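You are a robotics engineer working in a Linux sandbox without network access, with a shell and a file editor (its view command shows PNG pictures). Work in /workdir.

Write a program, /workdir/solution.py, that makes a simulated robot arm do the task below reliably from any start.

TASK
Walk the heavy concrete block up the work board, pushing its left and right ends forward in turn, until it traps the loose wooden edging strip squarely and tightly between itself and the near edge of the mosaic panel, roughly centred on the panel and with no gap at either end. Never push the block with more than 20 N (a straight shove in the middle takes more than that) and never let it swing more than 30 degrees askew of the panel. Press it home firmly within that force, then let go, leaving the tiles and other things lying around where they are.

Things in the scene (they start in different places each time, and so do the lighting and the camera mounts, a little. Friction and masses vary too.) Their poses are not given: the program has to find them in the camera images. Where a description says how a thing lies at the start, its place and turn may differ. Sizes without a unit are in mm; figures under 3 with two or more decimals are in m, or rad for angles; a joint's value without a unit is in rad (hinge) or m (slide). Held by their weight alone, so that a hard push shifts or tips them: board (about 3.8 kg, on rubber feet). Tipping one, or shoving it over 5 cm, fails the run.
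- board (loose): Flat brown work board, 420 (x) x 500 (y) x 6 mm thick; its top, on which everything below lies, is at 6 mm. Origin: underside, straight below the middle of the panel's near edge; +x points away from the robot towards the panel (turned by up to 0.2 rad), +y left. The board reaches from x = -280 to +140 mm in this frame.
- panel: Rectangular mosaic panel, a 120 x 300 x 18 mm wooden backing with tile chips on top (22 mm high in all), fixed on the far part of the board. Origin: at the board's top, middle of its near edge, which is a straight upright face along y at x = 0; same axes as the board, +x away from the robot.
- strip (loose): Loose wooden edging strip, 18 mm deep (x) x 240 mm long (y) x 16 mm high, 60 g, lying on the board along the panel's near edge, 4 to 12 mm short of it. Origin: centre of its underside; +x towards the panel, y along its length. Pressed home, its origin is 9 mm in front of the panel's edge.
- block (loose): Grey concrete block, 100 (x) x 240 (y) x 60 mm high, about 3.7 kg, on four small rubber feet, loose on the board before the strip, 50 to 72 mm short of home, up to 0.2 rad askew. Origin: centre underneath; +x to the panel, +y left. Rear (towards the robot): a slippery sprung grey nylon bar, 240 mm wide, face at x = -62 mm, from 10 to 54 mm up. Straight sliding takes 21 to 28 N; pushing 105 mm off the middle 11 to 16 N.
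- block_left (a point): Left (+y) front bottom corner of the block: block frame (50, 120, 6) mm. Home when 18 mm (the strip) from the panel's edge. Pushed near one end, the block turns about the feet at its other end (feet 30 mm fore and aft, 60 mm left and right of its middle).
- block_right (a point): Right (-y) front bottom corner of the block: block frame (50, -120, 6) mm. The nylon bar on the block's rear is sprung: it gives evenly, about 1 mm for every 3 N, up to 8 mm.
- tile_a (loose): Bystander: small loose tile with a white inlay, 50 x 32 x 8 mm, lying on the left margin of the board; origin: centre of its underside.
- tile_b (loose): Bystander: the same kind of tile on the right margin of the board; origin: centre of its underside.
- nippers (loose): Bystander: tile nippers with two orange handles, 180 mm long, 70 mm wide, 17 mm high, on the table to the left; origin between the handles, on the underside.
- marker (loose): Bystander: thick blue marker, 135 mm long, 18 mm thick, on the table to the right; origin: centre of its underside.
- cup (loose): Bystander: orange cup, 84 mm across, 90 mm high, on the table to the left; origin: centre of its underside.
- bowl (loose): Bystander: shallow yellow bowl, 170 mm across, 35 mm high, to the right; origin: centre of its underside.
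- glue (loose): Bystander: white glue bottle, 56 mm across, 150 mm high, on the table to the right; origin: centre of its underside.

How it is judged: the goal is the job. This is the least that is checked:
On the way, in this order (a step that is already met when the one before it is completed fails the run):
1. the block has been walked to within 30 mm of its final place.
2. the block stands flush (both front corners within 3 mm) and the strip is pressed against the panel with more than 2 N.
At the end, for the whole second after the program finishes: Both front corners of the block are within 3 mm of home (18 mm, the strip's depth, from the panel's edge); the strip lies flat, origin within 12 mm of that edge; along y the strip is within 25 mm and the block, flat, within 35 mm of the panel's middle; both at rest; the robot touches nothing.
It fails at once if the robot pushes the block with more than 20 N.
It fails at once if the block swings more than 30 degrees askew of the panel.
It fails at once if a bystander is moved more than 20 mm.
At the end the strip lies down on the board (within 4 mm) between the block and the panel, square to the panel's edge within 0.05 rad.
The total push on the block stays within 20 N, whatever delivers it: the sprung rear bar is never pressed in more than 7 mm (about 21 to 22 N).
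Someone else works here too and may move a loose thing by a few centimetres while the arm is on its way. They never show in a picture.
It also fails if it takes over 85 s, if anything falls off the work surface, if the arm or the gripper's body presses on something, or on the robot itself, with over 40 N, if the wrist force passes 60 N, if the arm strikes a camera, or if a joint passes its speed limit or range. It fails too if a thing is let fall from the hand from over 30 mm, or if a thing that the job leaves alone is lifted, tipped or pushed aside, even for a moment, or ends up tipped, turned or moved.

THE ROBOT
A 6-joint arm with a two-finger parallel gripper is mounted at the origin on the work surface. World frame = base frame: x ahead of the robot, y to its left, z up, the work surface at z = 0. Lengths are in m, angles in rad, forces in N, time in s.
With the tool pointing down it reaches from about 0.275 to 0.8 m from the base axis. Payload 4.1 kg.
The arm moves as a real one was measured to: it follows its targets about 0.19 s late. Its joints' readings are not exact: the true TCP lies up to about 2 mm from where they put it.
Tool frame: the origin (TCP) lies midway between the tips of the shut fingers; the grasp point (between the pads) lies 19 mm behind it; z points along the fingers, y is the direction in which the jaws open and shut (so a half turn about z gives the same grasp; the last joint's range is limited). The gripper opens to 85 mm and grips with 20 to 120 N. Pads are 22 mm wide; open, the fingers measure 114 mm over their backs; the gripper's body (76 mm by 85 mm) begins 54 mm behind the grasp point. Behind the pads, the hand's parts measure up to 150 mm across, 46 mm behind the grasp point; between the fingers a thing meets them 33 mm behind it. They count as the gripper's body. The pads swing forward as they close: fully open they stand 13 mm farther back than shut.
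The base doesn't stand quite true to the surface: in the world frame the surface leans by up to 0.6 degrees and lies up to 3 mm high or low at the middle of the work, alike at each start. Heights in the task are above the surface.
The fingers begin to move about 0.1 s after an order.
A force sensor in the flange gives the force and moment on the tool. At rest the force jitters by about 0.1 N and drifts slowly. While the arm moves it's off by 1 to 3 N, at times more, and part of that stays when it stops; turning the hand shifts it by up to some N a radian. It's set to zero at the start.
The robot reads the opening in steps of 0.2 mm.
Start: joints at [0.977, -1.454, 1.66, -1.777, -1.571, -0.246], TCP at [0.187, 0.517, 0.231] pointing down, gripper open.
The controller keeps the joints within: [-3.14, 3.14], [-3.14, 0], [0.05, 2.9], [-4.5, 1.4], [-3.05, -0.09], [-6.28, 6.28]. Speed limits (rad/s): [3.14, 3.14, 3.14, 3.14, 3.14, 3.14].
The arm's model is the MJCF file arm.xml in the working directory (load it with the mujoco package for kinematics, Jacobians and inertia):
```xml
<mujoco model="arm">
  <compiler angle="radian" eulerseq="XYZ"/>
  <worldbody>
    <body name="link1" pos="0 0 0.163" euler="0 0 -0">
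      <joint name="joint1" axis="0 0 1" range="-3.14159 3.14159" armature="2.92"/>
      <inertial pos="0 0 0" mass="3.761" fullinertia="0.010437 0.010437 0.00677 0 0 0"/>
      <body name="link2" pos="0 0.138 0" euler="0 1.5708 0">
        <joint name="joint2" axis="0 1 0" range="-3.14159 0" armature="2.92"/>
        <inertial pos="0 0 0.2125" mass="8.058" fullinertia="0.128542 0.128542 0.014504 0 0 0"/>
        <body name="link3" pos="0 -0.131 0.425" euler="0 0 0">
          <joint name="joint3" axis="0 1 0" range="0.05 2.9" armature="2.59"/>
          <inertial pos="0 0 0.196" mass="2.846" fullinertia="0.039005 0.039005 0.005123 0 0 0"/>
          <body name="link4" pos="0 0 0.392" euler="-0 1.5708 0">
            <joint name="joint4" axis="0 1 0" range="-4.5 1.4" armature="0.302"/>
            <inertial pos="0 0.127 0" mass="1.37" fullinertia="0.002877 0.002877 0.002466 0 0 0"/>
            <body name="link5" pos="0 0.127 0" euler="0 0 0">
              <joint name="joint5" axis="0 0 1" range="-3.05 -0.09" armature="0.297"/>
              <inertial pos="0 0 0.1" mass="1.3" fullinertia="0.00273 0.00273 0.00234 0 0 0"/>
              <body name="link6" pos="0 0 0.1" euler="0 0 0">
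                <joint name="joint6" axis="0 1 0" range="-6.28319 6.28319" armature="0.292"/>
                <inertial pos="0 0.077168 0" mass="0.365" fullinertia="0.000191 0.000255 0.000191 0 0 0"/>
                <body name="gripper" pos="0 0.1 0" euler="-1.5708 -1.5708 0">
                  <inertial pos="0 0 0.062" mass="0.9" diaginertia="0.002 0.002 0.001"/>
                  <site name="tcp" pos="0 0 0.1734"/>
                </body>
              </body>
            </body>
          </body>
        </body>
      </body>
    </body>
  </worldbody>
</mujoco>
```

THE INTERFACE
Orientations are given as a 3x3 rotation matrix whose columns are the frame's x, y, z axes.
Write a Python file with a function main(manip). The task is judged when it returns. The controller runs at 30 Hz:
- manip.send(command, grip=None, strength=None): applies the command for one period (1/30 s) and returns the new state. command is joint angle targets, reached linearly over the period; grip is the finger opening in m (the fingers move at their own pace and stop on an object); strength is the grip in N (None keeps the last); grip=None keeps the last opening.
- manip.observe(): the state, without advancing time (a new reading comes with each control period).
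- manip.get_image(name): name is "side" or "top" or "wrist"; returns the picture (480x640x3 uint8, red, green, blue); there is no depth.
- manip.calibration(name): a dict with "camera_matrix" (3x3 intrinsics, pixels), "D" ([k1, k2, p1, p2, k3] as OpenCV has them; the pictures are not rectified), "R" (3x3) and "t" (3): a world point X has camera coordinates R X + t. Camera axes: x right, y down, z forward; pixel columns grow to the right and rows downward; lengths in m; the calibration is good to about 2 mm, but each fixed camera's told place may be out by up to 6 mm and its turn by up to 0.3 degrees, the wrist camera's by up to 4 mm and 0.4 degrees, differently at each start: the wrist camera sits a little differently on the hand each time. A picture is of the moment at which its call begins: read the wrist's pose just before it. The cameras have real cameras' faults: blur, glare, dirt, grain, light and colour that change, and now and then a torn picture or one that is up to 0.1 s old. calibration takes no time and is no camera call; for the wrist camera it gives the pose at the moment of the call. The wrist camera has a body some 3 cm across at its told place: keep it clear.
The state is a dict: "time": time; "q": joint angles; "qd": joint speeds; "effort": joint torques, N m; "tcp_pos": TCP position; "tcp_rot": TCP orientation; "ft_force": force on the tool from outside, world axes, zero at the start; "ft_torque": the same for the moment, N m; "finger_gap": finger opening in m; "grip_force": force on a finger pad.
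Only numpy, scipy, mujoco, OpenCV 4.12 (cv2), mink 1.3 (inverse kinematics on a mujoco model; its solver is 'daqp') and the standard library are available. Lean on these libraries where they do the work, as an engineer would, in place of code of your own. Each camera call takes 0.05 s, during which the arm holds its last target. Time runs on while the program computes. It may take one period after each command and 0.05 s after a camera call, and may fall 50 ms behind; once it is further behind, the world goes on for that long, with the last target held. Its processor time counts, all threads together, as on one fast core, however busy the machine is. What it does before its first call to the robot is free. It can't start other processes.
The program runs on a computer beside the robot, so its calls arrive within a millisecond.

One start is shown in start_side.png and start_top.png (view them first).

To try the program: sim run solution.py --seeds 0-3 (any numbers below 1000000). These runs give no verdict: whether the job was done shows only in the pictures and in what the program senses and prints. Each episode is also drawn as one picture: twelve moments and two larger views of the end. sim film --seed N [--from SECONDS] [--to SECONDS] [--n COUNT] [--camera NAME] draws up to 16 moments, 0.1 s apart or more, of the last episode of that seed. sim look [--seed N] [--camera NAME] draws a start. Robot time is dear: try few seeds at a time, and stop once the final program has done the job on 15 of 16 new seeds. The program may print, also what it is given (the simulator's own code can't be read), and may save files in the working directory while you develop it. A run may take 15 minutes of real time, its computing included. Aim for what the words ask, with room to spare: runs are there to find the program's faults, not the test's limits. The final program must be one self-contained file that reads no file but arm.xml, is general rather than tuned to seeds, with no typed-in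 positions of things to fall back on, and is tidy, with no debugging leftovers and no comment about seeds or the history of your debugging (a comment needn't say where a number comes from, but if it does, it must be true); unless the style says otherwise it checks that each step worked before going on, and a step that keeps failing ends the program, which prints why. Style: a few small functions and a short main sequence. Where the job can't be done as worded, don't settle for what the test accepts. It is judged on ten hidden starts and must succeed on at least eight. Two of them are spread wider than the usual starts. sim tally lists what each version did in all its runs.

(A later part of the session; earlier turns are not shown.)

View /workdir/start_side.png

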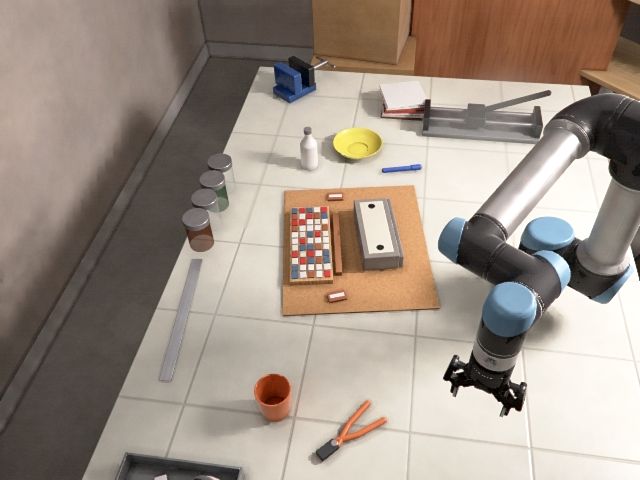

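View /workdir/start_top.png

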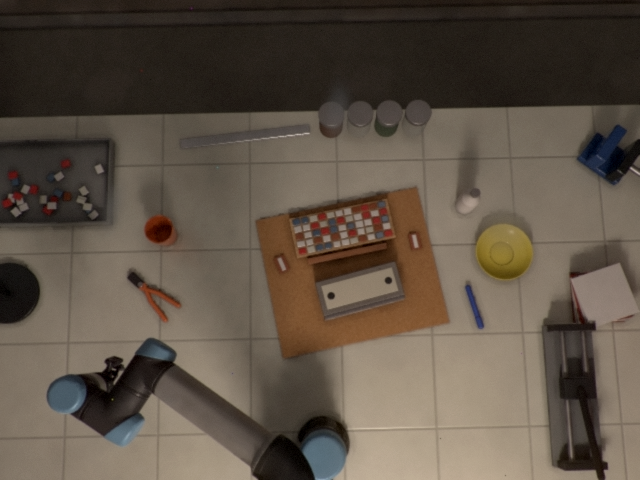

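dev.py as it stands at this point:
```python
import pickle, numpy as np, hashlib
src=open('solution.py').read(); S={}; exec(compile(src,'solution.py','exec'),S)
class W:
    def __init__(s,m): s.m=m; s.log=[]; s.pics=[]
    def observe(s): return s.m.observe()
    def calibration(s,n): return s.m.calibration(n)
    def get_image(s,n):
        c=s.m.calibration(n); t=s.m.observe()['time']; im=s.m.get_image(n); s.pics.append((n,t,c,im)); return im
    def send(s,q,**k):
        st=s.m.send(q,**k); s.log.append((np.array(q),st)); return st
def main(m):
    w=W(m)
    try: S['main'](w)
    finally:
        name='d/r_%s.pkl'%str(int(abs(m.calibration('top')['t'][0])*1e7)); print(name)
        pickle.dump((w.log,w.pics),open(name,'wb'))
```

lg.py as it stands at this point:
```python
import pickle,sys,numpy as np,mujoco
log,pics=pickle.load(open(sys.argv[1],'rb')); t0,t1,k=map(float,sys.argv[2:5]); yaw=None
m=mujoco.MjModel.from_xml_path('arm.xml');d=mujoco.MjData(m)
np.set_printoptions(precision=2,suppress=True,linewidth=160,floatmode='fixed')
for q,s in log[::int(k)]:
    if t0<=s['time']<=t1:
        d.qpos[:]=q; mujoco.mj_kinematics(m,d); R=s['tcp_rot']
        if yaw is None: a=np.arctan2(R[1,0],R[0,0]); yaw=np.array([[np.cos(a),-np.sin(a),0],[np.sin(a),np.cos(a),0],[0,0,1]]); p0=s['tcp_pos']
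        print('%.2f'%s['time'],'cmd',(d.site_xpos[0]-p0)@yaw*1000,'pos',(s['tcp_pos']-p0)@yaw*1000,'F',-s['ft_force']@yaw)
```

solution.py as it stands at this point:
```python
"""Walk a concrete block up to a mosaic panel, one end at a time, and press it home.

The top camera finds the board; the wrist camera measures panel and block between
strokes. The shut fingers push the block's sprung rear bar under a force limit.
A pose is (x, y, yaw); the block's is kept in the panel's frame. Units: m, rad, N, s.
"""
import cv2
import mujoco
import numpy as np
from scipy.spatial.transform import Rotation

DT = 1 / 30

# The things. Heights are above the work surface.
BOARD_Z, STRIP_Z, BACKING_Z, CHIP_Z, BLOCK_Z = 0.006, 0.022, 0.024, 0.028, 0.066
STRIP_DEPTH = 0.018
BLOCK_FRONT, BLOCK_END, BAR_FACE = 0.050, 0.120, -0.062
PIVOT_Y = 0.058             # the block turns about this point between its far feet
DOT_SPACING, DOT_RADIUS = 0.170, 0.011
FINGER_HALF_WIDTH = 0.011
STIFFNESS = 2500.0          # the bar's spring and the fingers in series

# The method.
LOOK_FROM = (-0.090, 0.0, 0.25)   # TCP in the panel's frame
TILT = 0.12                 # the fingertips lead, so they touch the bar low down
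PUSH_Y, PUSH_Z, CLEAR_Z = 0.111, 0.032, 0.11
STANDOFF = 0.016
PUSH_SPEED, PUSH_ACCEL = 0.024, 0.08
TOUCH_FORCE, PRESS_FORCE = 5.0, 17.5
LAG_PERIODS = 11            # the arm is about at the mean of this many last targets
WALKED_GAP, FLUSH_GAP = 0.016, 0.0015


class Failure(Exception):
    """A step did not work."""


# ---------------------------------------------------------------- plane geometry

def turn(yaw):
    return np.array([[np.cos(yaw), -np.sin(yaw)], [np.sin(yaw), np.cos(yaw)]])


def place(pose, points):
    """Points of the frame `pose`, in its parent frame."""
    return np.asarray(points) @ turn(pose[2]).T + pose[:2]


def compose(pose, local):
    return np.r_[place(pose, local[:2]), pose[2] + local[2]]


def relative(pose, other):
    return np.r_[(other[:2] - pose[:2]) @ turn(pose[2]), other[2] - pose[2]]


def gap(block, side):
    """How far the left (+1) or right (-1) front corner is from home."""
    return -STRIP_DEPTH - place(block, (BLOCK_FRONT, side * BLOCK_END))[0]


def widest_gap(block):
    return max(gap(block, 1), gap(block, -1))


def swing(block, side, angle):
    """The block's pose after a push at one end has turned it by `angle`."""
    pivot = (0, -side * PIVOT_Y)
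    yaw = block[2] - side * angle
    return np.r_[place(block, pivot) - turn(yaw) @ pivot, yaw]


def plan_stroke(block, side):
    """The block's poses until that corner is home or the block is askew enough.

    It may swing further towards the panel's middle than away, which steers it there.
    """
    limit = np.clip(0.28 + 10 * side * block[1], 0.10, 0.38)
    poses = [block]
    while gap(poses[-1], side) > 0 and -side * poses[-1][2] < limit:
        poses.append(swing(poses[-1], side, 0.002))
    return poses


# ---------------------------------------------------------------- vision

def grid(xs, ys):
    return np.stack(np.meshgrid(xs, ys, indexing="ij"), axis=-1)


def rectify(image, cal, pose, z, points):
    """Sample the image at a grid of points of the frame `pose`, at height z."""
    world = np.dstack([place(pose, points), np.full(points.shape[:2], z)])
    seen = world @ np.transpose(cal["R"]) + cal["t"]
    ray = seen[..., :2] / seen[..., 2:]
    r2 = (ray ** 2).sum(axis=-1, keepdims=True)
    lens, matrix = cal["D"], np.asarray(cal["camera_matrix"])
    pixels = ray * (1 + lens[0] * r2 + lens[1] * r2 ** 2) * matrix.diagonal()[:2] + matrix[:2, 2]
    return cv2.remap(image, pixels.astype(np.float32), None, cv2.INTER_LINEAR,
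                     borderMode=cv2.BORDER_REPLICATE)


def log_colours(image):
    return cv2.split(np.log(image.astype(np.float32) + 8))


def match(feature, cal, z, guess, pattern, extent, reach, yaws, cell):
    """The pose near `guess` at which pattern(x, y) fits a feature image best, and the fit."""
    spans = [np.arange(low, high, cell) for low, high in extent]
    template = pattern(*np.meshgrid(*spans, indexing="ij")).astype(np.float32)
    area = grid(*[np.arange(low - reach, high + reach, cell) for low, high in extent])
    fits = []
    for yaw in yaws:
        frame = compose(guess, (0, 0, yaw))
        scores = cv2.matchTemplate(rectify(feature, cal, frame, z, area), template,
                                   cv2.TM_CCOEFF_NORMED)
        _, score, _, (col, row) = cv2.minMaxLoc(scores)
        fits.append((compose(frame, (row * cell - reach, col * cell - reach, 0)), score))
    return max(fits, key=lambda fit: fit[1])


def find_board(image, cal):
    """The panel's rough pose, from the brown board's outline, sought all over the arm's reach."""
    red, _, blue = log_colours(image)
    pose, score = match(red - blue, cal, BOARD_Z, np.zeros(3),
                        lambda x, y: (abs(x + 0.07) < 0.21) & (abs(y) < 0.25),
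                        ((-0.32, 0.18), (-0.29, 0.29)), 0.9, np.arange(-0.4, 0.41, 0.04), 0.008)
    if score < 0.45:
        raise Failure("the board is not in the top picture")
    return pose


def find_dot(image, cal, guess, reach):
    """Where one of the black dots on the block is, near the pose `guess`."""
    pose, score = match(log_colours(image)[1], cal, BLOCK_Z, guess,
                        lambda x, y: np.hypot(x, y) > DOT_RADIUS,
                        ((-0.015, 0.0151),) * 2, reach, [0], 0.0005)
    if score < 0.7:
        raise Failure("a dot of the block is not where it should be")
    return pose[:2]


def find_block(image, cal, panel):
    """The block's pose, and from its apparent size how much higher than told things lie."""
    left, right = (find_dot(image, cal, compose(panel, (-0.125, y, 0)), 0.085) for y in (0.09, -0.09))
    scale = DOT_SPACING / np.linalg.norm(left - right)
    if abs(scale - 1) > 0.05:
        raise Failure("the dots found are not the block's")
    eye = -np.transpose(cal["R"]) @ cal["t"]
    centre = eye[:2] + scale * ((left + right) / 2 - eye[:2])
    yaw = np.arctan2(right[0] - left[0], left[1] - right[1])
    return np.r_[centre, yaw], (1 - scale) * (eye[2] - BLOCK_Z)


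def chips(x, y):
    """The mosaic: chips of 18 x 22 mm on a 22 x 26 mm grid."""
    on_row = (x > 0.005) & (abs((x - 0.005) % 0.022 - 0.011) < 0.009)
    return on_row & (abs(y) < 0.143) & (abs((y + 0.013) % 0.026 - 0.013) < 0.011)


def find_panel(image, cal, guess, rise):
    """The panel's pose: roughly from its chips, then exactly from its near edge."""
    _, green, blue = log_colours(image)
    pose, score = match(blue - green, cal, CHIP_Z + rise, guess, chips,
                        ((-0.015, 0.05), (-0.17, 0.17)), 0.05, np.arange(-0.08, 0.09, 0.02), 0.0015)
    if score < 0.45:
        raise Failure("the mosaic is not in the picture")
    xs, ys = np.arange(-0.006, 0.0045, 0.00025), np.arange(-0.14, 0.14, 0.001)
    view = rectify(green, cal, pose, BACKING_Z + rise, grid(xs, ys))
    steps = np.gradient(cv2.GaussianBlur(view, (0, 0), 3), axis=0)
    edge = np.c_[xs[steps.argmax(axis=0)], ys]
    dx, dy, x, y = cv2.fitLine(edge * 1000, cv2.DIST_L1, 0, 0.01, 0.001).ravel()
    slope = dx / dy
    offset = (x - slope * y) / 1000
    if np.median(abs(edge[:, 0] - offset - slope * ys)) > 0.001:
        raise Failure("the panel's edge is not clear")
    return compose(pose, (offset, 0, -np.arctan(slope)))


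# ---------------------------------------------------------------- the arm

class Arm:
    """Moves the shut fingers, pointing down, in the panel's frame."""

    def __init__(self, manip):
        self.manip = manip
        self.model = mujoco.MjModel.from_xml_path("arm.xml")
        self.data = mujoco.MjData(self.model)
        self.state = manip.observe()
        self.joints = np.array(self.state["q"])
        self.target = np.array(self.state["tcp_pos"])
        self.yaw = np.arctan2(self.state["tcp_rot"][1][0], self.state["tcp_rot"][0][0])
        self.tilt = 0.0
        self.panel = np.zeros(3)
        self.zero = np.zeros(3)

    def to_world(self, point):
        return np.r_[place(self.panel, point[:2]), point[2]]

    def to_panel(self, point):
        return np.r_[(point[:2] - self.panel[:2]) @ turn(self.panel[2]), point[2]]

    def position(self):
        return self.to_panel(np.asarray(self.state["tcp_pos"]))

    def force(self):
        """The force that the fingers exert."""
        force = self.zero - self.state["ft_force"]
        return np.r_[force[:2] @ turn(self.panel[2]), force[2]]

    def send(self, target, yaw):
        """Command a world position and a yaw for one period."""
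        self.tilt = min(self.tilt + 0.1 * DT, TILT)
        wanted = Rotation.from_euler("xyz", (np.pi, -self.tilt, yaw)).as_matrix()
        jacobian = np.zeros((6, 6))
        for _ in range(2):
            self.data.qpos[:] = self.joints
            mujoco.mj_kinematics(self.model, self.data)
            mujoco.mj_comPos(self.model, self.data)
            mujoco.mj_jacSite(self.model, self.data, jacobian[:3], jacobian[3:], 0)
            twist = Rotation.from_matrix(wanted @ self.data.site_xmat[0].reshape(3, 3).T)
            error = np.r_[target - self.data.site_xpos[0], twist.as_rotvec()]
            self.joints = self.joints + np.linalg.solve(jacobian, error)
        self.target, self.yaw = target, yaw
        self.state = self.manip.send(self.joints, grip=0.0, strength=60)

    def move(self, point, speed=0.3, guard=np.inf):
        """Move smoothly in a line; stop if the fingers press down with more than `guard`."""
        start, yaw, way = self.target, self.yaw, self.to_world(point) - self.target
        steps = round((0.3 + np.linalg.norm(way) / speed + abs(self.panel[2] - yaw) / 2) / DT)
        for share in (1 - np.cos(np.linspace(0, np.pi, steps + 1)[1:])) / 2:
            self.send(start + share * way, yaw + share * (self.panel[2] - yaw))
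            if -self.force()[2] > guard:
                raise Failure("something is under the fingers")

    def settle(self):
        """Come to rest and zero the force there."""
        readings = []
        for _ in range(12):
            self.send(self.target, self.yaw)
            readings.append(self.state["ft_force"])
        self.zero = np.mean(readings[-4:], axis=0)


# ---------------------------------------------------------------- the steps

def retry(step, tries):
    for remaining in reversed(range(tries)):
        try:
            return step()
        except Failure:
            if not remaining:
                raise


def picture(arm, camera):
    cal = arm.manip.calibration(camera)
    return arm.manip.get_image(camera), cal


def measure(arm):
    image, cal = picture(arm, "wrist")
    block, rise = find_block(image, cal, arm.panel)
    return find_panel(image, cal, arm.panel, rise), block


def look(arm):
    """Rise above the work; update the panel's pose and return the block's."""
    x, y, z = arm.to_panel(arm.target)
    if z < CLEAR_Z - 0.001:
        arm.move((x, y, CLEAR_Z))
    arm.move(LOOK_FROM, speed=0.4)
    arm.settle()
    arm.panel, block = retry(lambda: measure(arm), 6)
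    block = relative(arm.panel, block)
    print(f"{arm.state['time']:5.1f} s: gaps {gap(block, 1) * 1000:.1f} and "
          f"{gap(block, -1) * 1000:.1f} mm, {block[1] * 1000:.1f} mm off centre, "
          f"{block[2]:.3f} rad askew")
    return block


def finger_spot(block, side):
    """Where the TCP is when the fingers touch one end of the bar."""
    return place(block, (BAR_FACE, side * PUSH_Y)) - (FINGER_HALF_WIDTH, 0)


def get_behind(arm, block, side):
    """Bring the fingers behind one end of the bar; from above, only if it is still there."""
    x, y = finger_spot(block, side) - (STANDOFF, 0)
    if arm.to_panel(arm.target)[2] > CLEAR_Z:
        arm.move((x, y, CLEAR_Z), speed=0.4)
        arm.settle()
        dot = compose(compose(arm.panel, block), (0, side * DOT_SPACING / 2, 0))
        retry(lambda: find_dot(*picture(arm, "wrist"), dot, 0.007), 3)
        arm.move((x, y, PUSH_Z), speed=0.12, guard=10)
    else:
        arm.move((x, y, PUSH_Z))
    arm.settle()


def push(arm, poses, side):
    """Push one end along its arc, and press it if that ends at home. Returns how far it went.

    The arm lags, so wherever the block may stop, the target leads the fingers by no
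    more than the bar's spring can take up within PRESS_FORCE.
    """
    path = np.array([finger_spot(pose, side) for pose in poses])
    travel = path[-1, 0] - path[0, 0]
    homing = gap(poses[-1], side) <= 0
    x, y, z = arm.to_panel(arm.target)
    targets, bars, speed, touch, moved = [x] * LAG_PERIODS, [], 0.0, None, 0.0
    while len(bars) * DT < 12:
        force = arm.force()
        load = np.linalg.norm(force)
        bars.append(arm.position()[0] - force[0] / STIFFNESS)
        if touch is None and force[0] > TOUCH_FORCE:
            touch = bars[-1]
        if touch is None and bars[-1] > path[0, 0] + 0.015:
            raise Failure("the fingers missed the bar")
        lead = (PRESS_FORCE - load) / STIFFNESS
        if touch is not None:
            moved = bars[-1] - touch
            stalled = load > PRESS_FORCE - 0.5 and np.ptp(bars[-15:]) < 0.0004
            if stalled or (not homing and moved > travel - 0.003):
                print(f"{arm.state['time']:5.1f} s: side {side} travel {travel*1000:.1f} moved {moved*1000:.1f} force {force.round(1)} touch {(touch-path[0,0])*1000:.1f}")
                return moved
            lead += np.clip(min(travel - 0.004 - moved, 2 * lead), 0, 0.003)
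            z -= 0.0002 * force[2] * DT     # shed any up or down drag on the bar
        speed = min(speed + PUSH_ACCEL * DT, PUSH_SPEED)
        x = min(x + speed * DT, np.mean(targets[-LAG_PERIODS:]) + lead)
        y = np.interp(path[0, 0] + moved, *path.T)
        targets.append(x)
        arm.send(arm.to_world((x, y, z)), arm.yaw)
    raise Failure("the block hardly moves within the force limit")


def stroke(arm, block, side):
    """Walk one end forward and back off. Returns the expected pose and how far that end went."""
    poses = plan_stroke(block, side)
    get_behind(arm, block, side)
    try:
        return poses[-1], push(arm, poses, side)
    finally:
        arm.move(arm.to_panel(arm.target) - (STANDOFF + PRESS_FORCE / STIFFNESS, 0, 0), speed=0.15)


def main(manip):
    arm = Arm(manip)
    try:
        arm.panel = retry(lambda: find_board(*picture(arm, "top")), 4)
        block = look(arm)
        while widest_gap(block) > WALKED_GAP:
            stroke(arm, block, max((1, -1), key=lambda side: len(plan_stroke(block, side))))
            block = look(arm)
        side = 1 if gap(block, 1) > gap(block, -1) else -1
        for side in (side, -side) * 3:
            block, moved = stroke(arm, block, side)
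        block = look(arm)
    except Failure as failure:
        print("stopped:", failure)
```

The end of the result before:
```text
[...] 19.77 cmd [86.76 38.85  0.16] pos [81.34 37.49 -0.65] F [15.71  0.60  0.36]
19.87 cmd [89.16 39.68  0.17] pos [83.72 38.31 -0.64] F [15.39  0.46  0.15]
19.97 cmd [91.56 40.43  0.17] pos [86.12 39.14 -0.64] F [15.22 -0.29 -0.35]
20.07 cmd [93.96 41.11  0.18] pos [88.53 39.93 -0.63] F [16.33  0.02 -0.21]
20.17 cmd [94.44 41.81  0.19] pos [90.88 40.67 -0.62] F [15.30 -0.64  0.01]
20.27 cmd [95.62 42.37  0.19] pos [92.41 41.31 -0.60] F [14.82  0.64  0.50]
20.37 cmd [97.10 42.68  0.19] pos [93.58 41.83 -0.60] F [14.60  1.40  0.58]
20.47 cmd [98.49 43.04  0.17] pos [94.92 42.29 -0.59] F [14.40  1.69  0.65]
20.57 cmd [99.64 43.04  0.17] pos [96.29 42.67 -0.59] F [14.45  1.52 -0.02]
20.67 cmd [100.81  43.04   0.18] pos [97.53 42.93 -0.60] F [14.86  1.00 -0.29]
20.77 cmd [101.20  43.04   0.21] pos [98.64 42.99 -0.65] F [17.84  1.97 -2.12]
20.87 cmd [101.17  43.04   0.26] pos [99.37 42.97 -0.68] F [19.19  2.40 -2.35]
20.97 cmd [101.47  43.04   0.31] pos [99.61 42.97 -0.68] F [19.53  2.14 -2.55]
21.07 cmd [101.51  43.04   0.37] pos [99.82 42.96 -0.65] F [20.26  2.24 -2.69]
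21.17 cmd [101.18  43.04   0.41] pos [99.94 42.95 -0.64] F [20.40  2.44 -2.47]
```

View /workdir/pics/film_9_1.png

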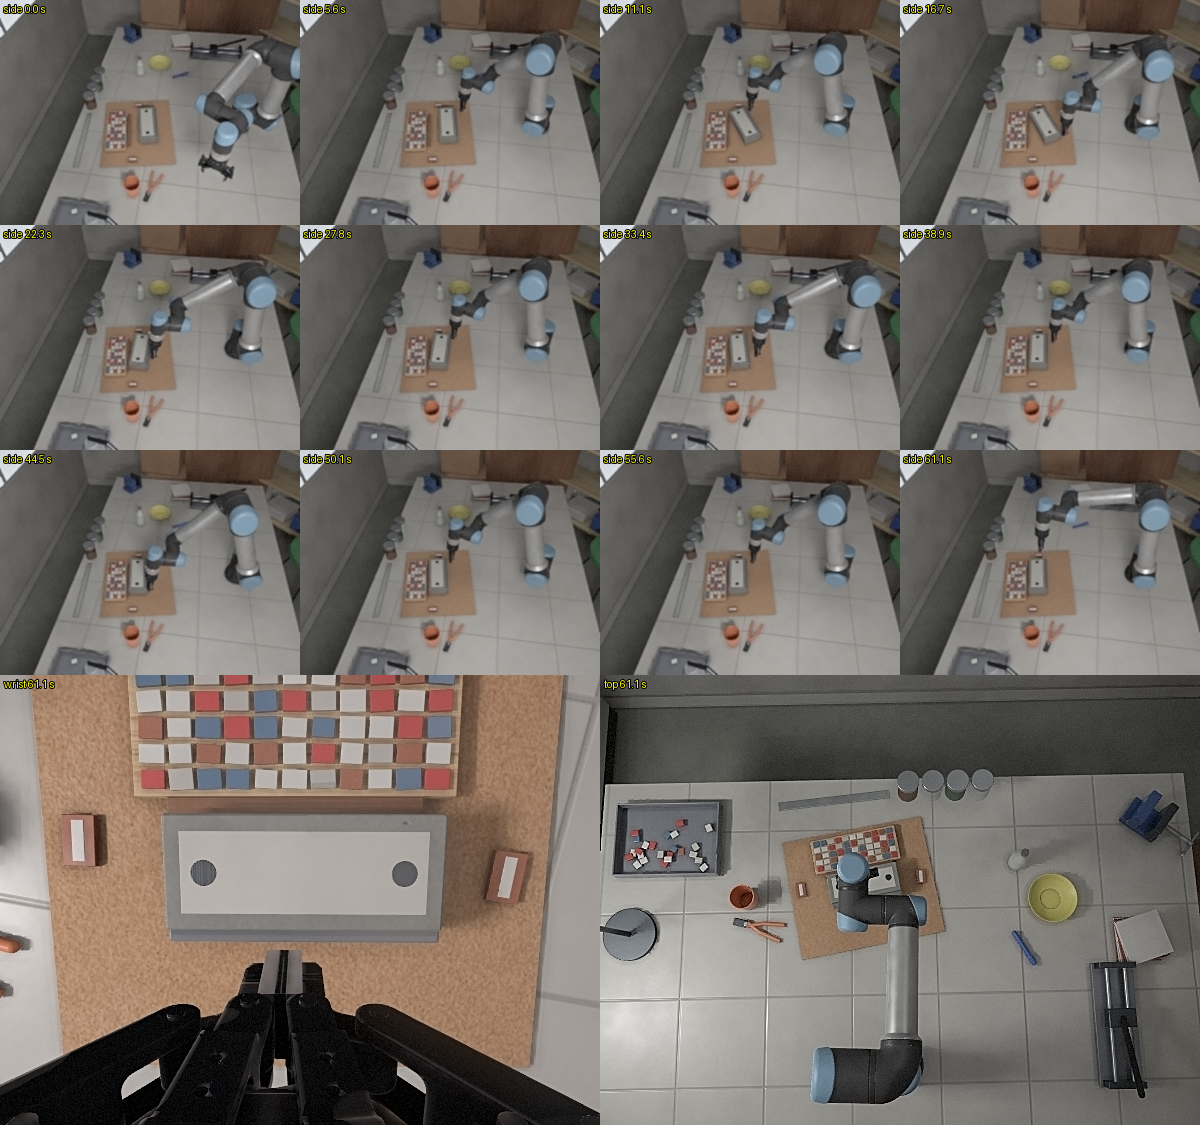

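```bash
cd /workdir; cat > ed.py <<'E'
s=open('solution.py').read()
def sub(a,b,new):
    global s
    i=s.index(a); j=s.index(b,i) if b else len(s); s=s[:i]+new+s[j:]
s=s.replace("0.111, 0.032, 0.11","0.111, 0.030, 0.11").replace("0.10, 0.38)","0.10, 0.35)")
s=s.replace('''WALKED_GAP, FLUSH''','''SAG = 0.00006               # m that the fingertips sink per N of push
LIFT = 0.12                 # upward share of the push: it eases the feet that have to slide
YIELD = 0.0003              # m/s that the fingers give per N of drag along the bar's face
WALKED_GAP, FLUSH''')
sub('def push','def stroke','''def push(arm, poses, side):
    """Push one end along its arc, and press it if that ends at home. Returns how far it went.

    The arm lags, so wherever the block may stop, the target leads the fingers by no
    more than the bar's spring can take up within PRESS_FORCE.
    """
    xs, ys = np.transpose([finger_spot(pose, side) for pose in poses])
    yaws, travel, homing = [pose[2] for pose in poses], xs[-1] - xs[0], gap(poses[-1], side) <= 0
    x, speed, give = arm.to_panel(arm.target)[0], 0.0, np.zeros(2)
    targets, bars, loads, touch, moved = [x] * LAG_PERIODS, [], [], None, 0.0
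    while len(bars) * DT < 12:
        force = arm.force()
        loads.append(np.linalg.norm(force))
        bars.append(arm.position()[0] - force[0] / STIFFNESS)
        lead = (PRESS_FORCE - loads[-1]) / STIFFNESS
        if touch is None and force[0] > TOUCH_FORCE:
            touch = bars[-1]
        if touch is None and bars[-1] > xs[0] + 0.015:
            raise Failure("the fingers missed the bar")
        if touch is not None:
            moved = bars[-1] - touch
            pressed = min(loads[-10:]) > PRESS_FORCE - 1 and np.ptp(bars[-10:]) < 0.0003
            if pressed or (not homing and moved > travel - 0.003):
                print(f"{arm.state['time']:5.1f} s: side {side} travel {travel*1000:.1f} moved {moved*1000:.1f} force {force.round(1)} med {np.median([l for l in loads if l>5]):.1f} max {max(loads):.1f} touch {(touch-xs[0])*1000:.1f} give {(give*1000).round(1)}")
                return moved
            lead += np.clip(min(travel - 0.004 - moved, 2 * lead), 0, 0.003)
            aim = np.array([np.tan(np.interp(xs[0] + moved, xs, yaws)), LIFT])
            give += YIELD * DT * (aim * force[0] - force[1:])
        speed = min(speed + PUSH_ACCEL * DT, PUSH_SPEED)
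        x = min(x + speed * DT, np.mean(targets[-LAG_PERIODS:]) + lead)
        targets.append(x)
        y = np.interp(xs[0] + moved * 1.05, xs, ys) + give[0]
        arm.send(arm.to_world((x, y, PUSH_Z + SAG * force[0] + give[1])), arm.yaw)
    raise Failure("the block hardly moves within the force limit")


'''.replace(" * 1.05",""))
sub('def main',None,'''def walk(arm, block):
    """One stroke, at the end that can go furthest."""
    side = max((1, -1), key=lambda side: len(plan_stroke(block, side)))
    if stroke(arm, block, side)[1] < 0.003:
        raise Failure("the block did not move")


def seat(arm, block):
    """Press the ends home in turn, until the block gives no more."""
    side = max((1, -1), key=lambda side: gap(block, side))
    for presses in range(1, 7):
        block, moved = stroke(arm, block, side)
        if presses > 1 and moved < 0.001:
            return
        side = -side
    raise Failure("the block does not come to rest against the strip")


def bring_home(arm):
    block, setbacks = look(arm), 0
    while arm.state["time"] < LAST_START:
        try:
            if widest_gap(block) > WALKED_GAP:
                walk(arm, block)
                block = look(arm)
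                continue
            seat(arm, block)
            block = look(arm)
            if widest_gap(block) < FLUSH_GAP:
                return block
            raise Failure("a gap is left after pressing")
        except Failure as failure:
            setbacks += 1
            if setbacks > 3:
                raise
            print(f"trying again: {failure}")
            block = look(arm)
    raise Failure("out of time")


def main(manip):
    arm = Arm(manip)
    try:
        arm.panel = retry(lambda: find_board(*picture(arm, "top")), 4)
        bring_home(arm)
        print("done")
    except Failure as failure:
        print(f"stopped: {failure}")
''')
s=s.replace("WALKED_GAP, FLUSH_GAP = 0.016, 0.0015","WALKED_GAP, FLUSH_GAP = 0.020, 0.0015\nLAST_START = 72.0")
open('solution.py','w').write(s)
E
python ed.py; sim run dev.py --seeds 1,5,6,7
```

```text
seed 1: ran (53.79 s, 0.16 s of it while the program computed)
  peaks (forces smoothed over 0.04 s; joint_speed as a share of its limit): {'wrist_N': 18.08, 'joint_speed': 0.33}
  printed:
      2.7 s: gaps 60.7 and 58.2 mm, -15.2 mm off centre, 0.011 rad askew
      9.5 s: side -1 travel 60.0 moved 57.1 force [10.3  2.6  1.1] med 11.4 max 16.5 touch 6.3 give [0.2 0.6]
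     11.7 s: gaps 90.4 and 1.8 mm, -12.5 mm off centre, 0.378 rad askew
     20.3 s: side 1 travel 79.0 moved 82.9 force [17.1 -0.7  1.7] med 10.3 max 18.7 touch 0.7 give [0.5 0.6]
     22.5 s: gaps -0.7 and 39.9 mm, -9.6 mm off centre, -0.170 rad askew
     29.3 s: side -1 travel 36.6 moved 37.7 force [17.2 -0.4  1.9] med 11.6 max 17.3 touch 5.2 give [0.4 0.9]
     31.5 s: gaps 17.1 and -0.7 mm, -11.6 mm off centre, 0.074 rad askew
     37.2 s: side 1 travel 16.1 moved 17.0 force [16.5  2.3  1.3] med 12.0 max 17.6 touch 3.0 give [-0.4  0.7]
     41.8 s: side -1 travel 5.1 moved 6.8 force [17.4  0.   1.4] med 14.3 max 17.5 touch 4.2 give [-0.4  0.8]
     46.0 s: side 1 travel 1.7 moved 2.8 force [17.1  0.3  1. ] med 14.6 max 17.3 touch 2.7 give [0.2 0.8]
     50.1 s: side -1 travel 0.7 moved 1.0 force [17.6  0.9  1.3] med 15.5 max 17.7 touch 5.4 give [-0.4  0.7]
     52.4 s: gaps -0.5 and -0.1 mm, -11.2 mm off centre, -0.002 rad askew
    done
    d/r_141256.pkl
seed 5: ran (63.56 s, 0.16 s of it while the program computed)
  peaks (forces smoothed over 0.04 s; joint_speed as a share of its limit): {'wrist_N': 17.15, 'joint_speed': 0.36}
  printed:
      3.0 s: gaps 55.2 and 82.7 mm, 16.0 mm off centre, -0.115 rad askew
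      8.6 s: side 1 travel 42.1 moved 39.5 force [10.  -4.   0.6] med 11.6 max 15.3 touch -3.5 give [0.3 0.5]
     10.8 s: gaps 18.5 and 101.4 mm, 11.6 mm off centre, -0.353 rad askew
     18.1 s: side -1 travel 83.2 moved 80.3 force [10.4  0.2  0.2] med 10.4 max 15.7 touch -2.3 give [0.5 0.9]
     20.4 s: gaps 57.1 and 13.9 mm, 9.3 mm off centre, 0.181 rad askew
     27.6 s: side 1 travel 53.8 moved 56.6 force [17.4 -0.5  1.3] med 11.1 max 17.5 touch -3.1 give [-0.4  0.9]
     29.8 s: gaps -0.9 and 40.0 mm, 8.2 mm off centre, -0.171 rad askew
     36.2 s: side -1 travel 36.5 moved 39.1 force [16.7 -0.1  1.5] med 10.8 max 17.1 touch -0.3 give [0.8 1. ]
     38.5 s: gaps 17.4 and 0.4 mm, 7.2 mm off centre, 0.071 rad askew
     43.8 s: side 1 travel 16.4 moved 17.0 force [17.1  2.   1.2] med 12.3 max 17.3 touch -2.6 give [-0.3  0.6]
     48.2 s: side -1 travel 6.1 moved 7.1 force [17.1 -0.7  1.8] med 14.3 max 17.4 touch -0.7 give [0.1 0.8]
     52.1 s: side 1 travel 2.0 moved 2.5 force [17.3  1.   0.7] med 14.2 max 17.4 touch -2.5 give [0.3 0.8]
     56.0 s: side -1 travel 0.7 moved 1.1 force [16.9 -0.   1.3] med 15.5 max 17.4 touch 0.1 give [-0.3  0.7]
     59.9 s: side 1 travel 0.3 moved 0.5 force [17.  -0.4  1.2] med 16.2 max 17.6 touch -2.3 give [0.  0.8]
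     62.1 s: gaps -1.2 and 0.3 mm, 6.6 mm off centre, -0.006 rad askew
    done
    d/r_26768.pkl
seed 6: ran (60.48 s, 0.18 s of it while the program computed)
  peaks (forces smoothed over 0.04 s; joint_speed as a share of its limit): {'wrist_N': 17.4, 'joint_speed': 0.33}
  printed:
      3.1 s: gaps 72.1 and 39.1 mm, -10.6 mm off centre, 0.138 rad askew
      9.4 s: side 1 travel 52.9 moved 50.1 force [10.1 -0.2  1.3] med 11.0 max 17.2 touch 1.8 give [0.4 0.5]
     11.6 s: gaps 18.1 and 62.3 mm, -12.4 mm off centre, -0.185 rad askew
     19.5 s: side -1 travel 59.0 moved 63.9 force [17.   1.4  1.4] med 10.7 max 17.3 touch 3.3 give [0.6 1.2]
     21.7 s: gaps 49.1 and -1.2 mm, -11.7 mm off centre, 0.211 rad askew
     28.7 s: side 1 travel 44.4 moved 46.6 force [17.2  0.7  1.9] med 11.3 max 17.4 touch 2.2 give [-0.3  0.8]
     30.9 s: gaps 0.1 and 20.6 mm, -11.6 mm off centre, -0.086 rad askew
     37.0 s: side -1 travel 19.4 moved 20.8 force [17.2 -0.2  1.9] med 12.5 max 17.4 touch 3.7 give [0.6 0.7]
     39.3 s: gaps 9.6 and -0.3 mm, -12.3 mm off centre, 0.041 rad askew
     44.4 s: side 1 travel 9.1 moved 8.8 force [16.4  3.9  1.3] med 13.0 max 17.2 touch 2.9 give [-0.3  0.7]
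     48.7 s: side -1 travel 3.0 moved 2.9 force [17.6 -1.2  1.5] med 14.4 max 17.7 touch 4.6 give [-0.1  0.9]
     52.8 s: side 1 travel 1.0 moved 1.3 force [17.   0.2  1.1] med 15.2 max 17.4 touch 2.3 give [0.  0.8]
     56.8 s: side -1 travel 0.3 moved 0.4 force [17.4  0.7  1. ] med 15.0 max 17.4 touch 4.4 give [-0.2  0.9]
     59.1 s: gaps -0.0 and 0.0 mm, -12.0 mm off centre, -0.000 rad askew
    done
    d/r_260900.pkl
seed 7: ran (57.88 s, 0.17 s of it while the program computed)
  peaks (forces smoothed over 0.04 s; joint_speed as a share of its limit): {'wrist_N': 18.18, 'joint_speed': 0.32}
  printed:
      2.9 s: gaps 41.3 and 63.6 mm, -1.3 mm off centre, -0.093 rad askew
     10.8 s: side -1 travel 64.4 moved 66.2 force [16.8  2.6  1.9] med 10.5 max 17.3 touch 4.5 give [0.9 1.2]
     13.1 s: gaps 76.0 and -0.1 mm, 1.0 mm off centre, 0.322 rad askew
     20.8 s: side 1 travel 67.1 moved 69.6 force [17.  -0.7  1.7] med 10.6 max 17.2 touch 1.3 give [-0.6  0.7]
     23.1 s: gaps -0.8 and 32.0 mm, 3.3 mm off centre, -0.137 rad askew
     29.5 s: side -1 travel 29.5 moved 30.7 force [16.9  0.1  2.2] med 11.4 max 17.6 touch 3.5 give [0.8 0.7]
     31.7 s: gaps 13.2 and -0.4 mm, 2.1 mm off centre, 0.056 rad askew
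     37.5 s: side 1 travel 12.4 moved 13.2 force [17.4  0.4  2. ] med 14.8 max 17.5 touch 2.6 give [-0.5  0.7]
     41.9 s: side -1 travel 4.0 moved 5.5 force [16.8 -0.7  1.9] med 13.8 max 17.0 touch 3.4 give [-0.3  0.8]
     46.1 s: side 1 travel 1.7 moved 2.4 force [17.2  0.4  1.7] med 14.6 max 17.5 touch 2.4 give [-0.1  1. ]
     50.3 s: side -1 travel 0.7 moved 1.1 force [17.2  0.8  1.8] med 15.0 max 17.5 touch 4.6 give [-0.4  0.7]
     54.3 s: side 1 travel 0.0 moved 0.1 force [17.4 -0.8  2.1] med 15.9 max 17.5 touch 3.0 give [0.3 0.8]
     56.5 s: gaps -0.7 and 0.5 mm, 2.4 mm off centre, -0.005 rad askew
    done
    d/r_69458.pkl
seed 1 drawn, picture: /workdir/pics/film_13_1.png
seed 5 drawn, picture: /workdir/pics/film_13_5.png
seed 6 drawn, picture: /workdir/pics/film_13_6.png
seed 7 drawn, picture: /workdir/pics/film_13_7.png
4 run
```

```bash
cd /workdir; python lg.py d/r_141256.pkl 15.4 16.6 1;echo; python lg.py d/r_141256.pkl 40.0 42 2; cat > t3.py <<'E'
import glob,pickle,sys
from solution import *
import solution
np.set_printoptions(precision=4,suppress=True,linewidth=160)
om=solution.match; sc=[]
def mm(*a):
    r=om(*a); sc.append(r[1]); return r
solution.match=mm
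rows=[]
for f in sys.argv[1:]:
    log,pics=pickle.load(open(f,'rb'))
    g=find_board(pics[0][3],pics[0][2]); print(f,'board',sc[-1])
    views=[]
    for n,t,cal,im in pics[1:]:
        if (-cal['R'].T@cal['t'])[2]<.33: continue
        b,rise=find_block(im,cal,g); g=find_panel(im,cal,g,rise); print('  ',round(t,1),g,round(rise,4),np.array(sc[-3:]))
        views.append(rectify(im,cal,g,STRIP_Z+rise,grid(np.arange(.02,-.06,-.0005),np.arange(.2,-.2,-.0005))))
    rows.append(np.hstack([views[0],views[-1]]))
cv2.imwrite('m.png',np.vstack(rows)[...,::-1])
E
python t3.py d/r_*.pkl
```

View /workdir/m.png

```text
15.40 cmd [ 4.26  0.00 -0.03] pos [0.00 0.00 0.00] F [ 3.80 -0.50  0.34]
15.43 cmd [ 5.06  0.00 -0.04] pos [ 0.80 -0.00  0.00] F [ 3.97 -0.20 -0.32]
15.47 cmd [ 5.86  0.00 -0.03] pos [ 1.59  0.00 -0.01] F [ 5.09 -0.08  0.13]
15.50 cmd [6.66 0.00 0.04] pos [ 2.29  0.05 -0.07] F [ 6.60 -0.71 -0.09]
15.53 cmd [7.46 0.00 0.13] pos [ 2.94  0.10 -0.17] F [ 8.76 -1.66 -0.49]
15.57 cmd [8.26 0.00 0.26] pos [ 3.58  0.15 -0.25] F [10.76 -2.08 -0.85]
15.60 cmd [9.06 0.04 0.40] pos [ 4.22  0.21 -0.32] F [12.93 -2.12 -1.57]
15.63 cmd [9.86 0.10 0.56] pos [ 4.85  0.27 -0.38] F [14.75 -2.58 -1.59]
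15.67 cmd [10.66  0.16  0.70] pos [ 5.47  0.34 -0.43] F [16.76 -3.25 -2.51]
15.70 cmd [11.40  0.24  0.86] pos [ 6.09  0.42 -0.45] F [18.86 -3.59 -2.91]
15.73 cmd [10.06  0.33  1.03] pos [ 6.70  0.51 -0.45] F [20.36 -5.03 -3.11]
15.77 cmd [8.50 0.43 1.18] pos [ 7.25  0.61 -0.45] F [21.36 -5.08 -2.93]
15.80 cmd [8.22 0.55 1.29] pos [ 7.55  0.71 -0.41] F [22.16 -4.87 -2.62]
15.83 cmd [8.24 0.66 1.39] pos [ 7.56  0.76 -0.35] F [22.04 -4.10 -1.97]
15.87 cmd [8.61 0.77 1.42] pos [ 7.39  0.78 -0.27] F [21.46 -2.65 -0.58]
15.90 cmd [9.21 0.86 1.42] pos [ 7.21  0.79 -0.17] F [20.31 -2.09  1.04]
15.93 cmd [10.01  0.94  1.36] pos [ 7.14  0.85 -0.06] F [18.35 -2.99  2.30]
15.97 cmd [10.81  1.49  1.24] pos [7.25 0.97 0.05] F [16.81 -3.38  3.60]
16.00 cmd [11.61  2.20  1.13] pos [7.47 1.08 0.11] F [16.84 -2.68  4.14]
16.03 cmd [12.41  2.46  1.10] pos [7.79 1.24 0.11] F [18.02 -2.53  3.95]
16.07 cmd [13.21  2.40  1.15] pos [8.23 1.47 0.10] F [17.59 -2.40  3.69]
16.10 cmd [14.01  3.00  1.11] pos [8.76 1.75 0.07] F [17.13 -2.25  2.91]
16.13 cmd [14.81  3.69  1.07] pos [9.38 2.04 0.05] F [17.57 -2.76  3.22]
16.17 cmd [15.34  4.14  1.08] pos [10.03  2.37  0.03] F [17.35 -3.21  2.51]
16.20 cmd [16.14  4.85  1.06] pos [10.73  2.73  0.01] F [18.16 -3.02  2.38]
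16.23 cmd [16.14  5.23  1.11] pos [11.43  3.14 -0.01] F [17.47 -2.87  2.31]
16.27 cmd [16.94  6.12  1.06] pos [12.14  3.57 -0.01] F [17.01 -3.18  2.74]
16.30 cmd [17.74  6.93  1.02] pos [12.80  4.02  0.00] F [16.13 -2.49  3.03]
16.33 cmd [18.54  7.81  0.96] pos [13.45  4.50  0.02] F [15.35 -1.16  3.09]
16.37 cmd [19.34  8.63  0.89] pos [14.12  5.03  0.03] F [15.21  0.01  3.39]
16.40 cmd [20.14  9.24  0.87] pos [14.85  5.62  0.04] F [14.33  0.59  3.76]
16.43 cmd [20.94 10.09  0.79] pos [15.60  6.26  0.04] F [13.58  0.83  3.48]
16.47 cmd [21.74 10.92  0.73] pos [16.38  6.91  0.04] F [13.30  0.96  3.63]
16.50 cmd [22.54 11.61  0.69] pos [17.19  7.59  0.04] F [13.36  1.63  3.18]
16.53 cmd [23.34 12.20  0.67] pos [18.00  8.28  0.03] F [13.36  1.48  2.69]
16.57 cmd [24.14 12.81  0.66] pos [18.80  8.98  0.02] F [13.78  2.31  2.38]
16.60 cmd [24.94 13.27  0.67] pos [19.61  9.68  0.00] F [13.34  2.15  1.82]

40.03 cmd [ 4.26  0.00 -0.02] pos [0.00 0.00 0.00] F [ 3.55 -0.02  0.30]
40.10 cmd [ 5.86  0.00 -0.03] pos [ 1.61 -0.00  0.00] F [ 4.40  0.03 -0.12]
40.17 cmd [ 7.46  0.00 -0.03] pos [ 3.20 -0.00 -0.02] F [ 4.32 -0.66 -0.18]
40.23 cmd [ 9.06  0.00 -0.02] pos [ 4.79 -0.00 -0.03] F [ 4.55 -1.21 -0.47]
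40.30 cmd [10.66  0.00 -0.02] pos [ 6.35 -0.01 -0.04] F [ 6.19 -0.25  0.11]
40.37 cmd [12.26  0.00  0.21] pos [ 7.74 -0.04 -0.14] F [ 9.90 -0.15 -1.61]
40.43 cmd [13.78 -0.03  0.46] pos [ 9.09 -0.07 -0.20] F [12.94 -0.22 -3.22]
40.50 cmd [13.92 -0.08  0.75] pos [10.41 -0.11 -0.18] F [16.14  0.30 -4.37]
40.57 cmd [13.97 -0.12  1.03] pos [11.40 -0.14 -0.12] F [18.45  0.37 -4.37]
40.63 cmd [14.23 -0.22  1.23] pos [11.94 -0.16 -0.03] F [18.64  1.43 -3.26]
40.70 cmd [15.07 -0.79  1.18] pos [12.45 -0.43  0.20] F [15.58  3.76  0.73]
40.77 cmd [16.09 -1.24  1.11] pos [12.89 -0.59  0.26] F [15.61  2.40  1.71]
40.83 cmd [16.79 -1.51  1.10] pos [13.58 -0.84  0.27] F [15.24  1.82  1.88]
40.90 cmd [17.64 -1.95  1.04] pos [14.38 -1.14  0.28] F [14.48  1.48  1.79]
40.97 cmd [18.35 -2.25  1.04] pos [15.16 -1.41  0.25] F [14.80  1.01  1.23]
41.03 cmd [19.41 -2.31  1.01] pos [15.98 -1.72  0.24] F [14.53  0.92  1.02]
41.10 cmd [20.29 -2.34  1.02] pos [16.81 -1.97  0.23] F [15.36  0.59  0.71]
41.17 cmd [20.57 -2.35  1.12] pos [17.60 -2.08  0.18] F [16.96 -0.20 -0.59]
41.23 cmd [20.54 -2.35  1.28] pos [18.23 -2.12  0.15] F [18.84 -1.11 -1.56]
41.30 cmd [20.46 -2.34  1.44] pos [18.61 -2.13  0.17] F [19.82 -1.67 -1.87]
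41.37 cmd [20.58 -2.32  1.55] pos [18.77 -2.13  0.22] F [20.31 -1.16 -1.53]
41.43 cmd [20.67 -2.30  1.64] pos [18.85 -2.12  0.28] F [20.86 -1.62 -0.33]
41.50 cmd [20.67 -2.29  1.71] pos [18.91 -2.12  0.33] F [20.53 -1.07 -0.01]
41.57 cmd [20.78 -2.27  1.73] pos [18.94 -2.10  0.37] F [20.73 -1.17  0.32]
41.63 cmd [20.97 -2.26  1.73] pos [18.99 -2.10  0.40] F [20.57 -0.70  1.09]
41.70 cmd [20.83 -2.26  1.78] pos [19.04 -2.09  0.41] F [21.12 -0.78  1.15]
41.77 cmd [20.81 -2.25  1.80] pos [19.08 -2.08  0.43] F [21.20 -0.37  1.31]
41.83 cmd [20.54 -2.25  1.81] pos [19.08 -2.07  0.45] F [21.11 -0.73  1.34]
41.90 cmd [18.32 -2.25  1.81] pos [18.99 -2.10  0.46] F [20.81 -0.55  1.79]
41.97 cmd [14.32 -2.25  1.81] pos [18.43 -2.12  0.50] F [18.61 -0.19  2.61]
d/r_141256.pkl board 0.6456086039543152
   2.7 [0.6646 0.1329 0.1687] -0.0029 [0.9584 0.9565 0.6672]
   11.7 [0.6646 0.1324 0.1675] -0.0033 [0.9594 0.9555 0.676 ]
   22.5 [0.665  0.132  0.1675] -0.0031 [0.9614 0.9578 0.6662]
   31.5 [0.6648 0.133  0.1675] -0.003 [0.9603 0.9524 0.6622]
   52.4 [0.6648 0.1325 0.1695] -0.003 [0.9588 0.9534 0.6413]
d/r_209659.pkl board 0.5982158184051514
   3.1 [ 0.6099 -0.0306 -0.181 ] -0.0034 [0.9492 0.9459 0.6833]
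   12.3 [ 0.6098 -0.0296 -0.1703] -0.0048 [0.9466 0.939  0.6774]
   22.6 [ 0.611  -0.0303 -0.1794] -0.0038 [0.9471 0.9417 0.7017]
   31.9 [ 0.6108 -0.0308 -0.1776] -0.0041 [0.9452 0.9376 0.7079]
   39.9 [ 0.6112 -0.0314 -0.1776] -0.0037 [0.9458 0.943  0.6949]
   67.7 [ 0.6111 -0.0303 -0.1776] -0.0039 [0.9469 0.9433 0.6798]
d/r_260900.pkl board 0.6489351391792297
   3.1 [ 0.7092  0.0429 -0.06  ] 0.0003 [0.9531 0.9561 0.6955]
   11.6 [ 0.7086  0.0439 -0.0641] 0.0001 [0.9536 0.9553 0.6927]
   21.7 [ 0.7098  0.0433 -0.05  ] 0.0006 [0.9521 0.9559 0.6939]
   30.9 [ 0.7109  0.0427 -0.0613] 0.0006 [0.9108 0.9578 0.6875]
   39.3 [ 0.711   0.0437 -0.0613] -0.0007 [0.9395 0.956  0.7008]
   59.1 [ 0.711   0.0432 -0.0613] -0.0 [0.9156 0.957  0.6763]
d/r_26768.pkl board 0.6324715614318848
   3.0 [ 0.6799  0.0458 -0.1   ] -0.0049 [0.9485 0.9286 0.6647]
   10.8 [ 0.6801  0.0468 -0.1013] -0.0052 [0.9446 0.8804 0.6661]
   20.4 [ 0.6807  0.0463 -0.0932] -0.005 [0.9481 0.9384 0.6705]
   29.8 [ 0.6816  0.0457 -0.1047] -0.0044 [0.9426 0.9338 0.6696]
   38.5 [ 0.6825  0.0466 -0.0979] -0.0049 [0.9444 0.9389 0.6563]
   62.1 [ 0.6822  0.0461 -0.0979] -0.0039 [0.942  0.94   0.6374]
d/r_69458.pkl board 0.6437774300575256
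   2.9 [ 0.5686  0.072  -0.1189] -0.0025 [0.9444 0.9466 0.6119]
   13.1 [ 0.5701  0.0713 -0.112 ] -0.0028 [0.9434 0.9474 0.6236]
   23.1 [ 0.5702  0.0708 -0.1181] -0.0035 [0.9447 0.9456 0.6083]
   31.7 [ 0.5701  0.0718 -0.1181] -0.0034 [0.939  0.9347 0.5946]
   56.5 [ 0.5704  0.0712 -0.1163] -0.0029 [0.945  0.9499 0.5793]
```

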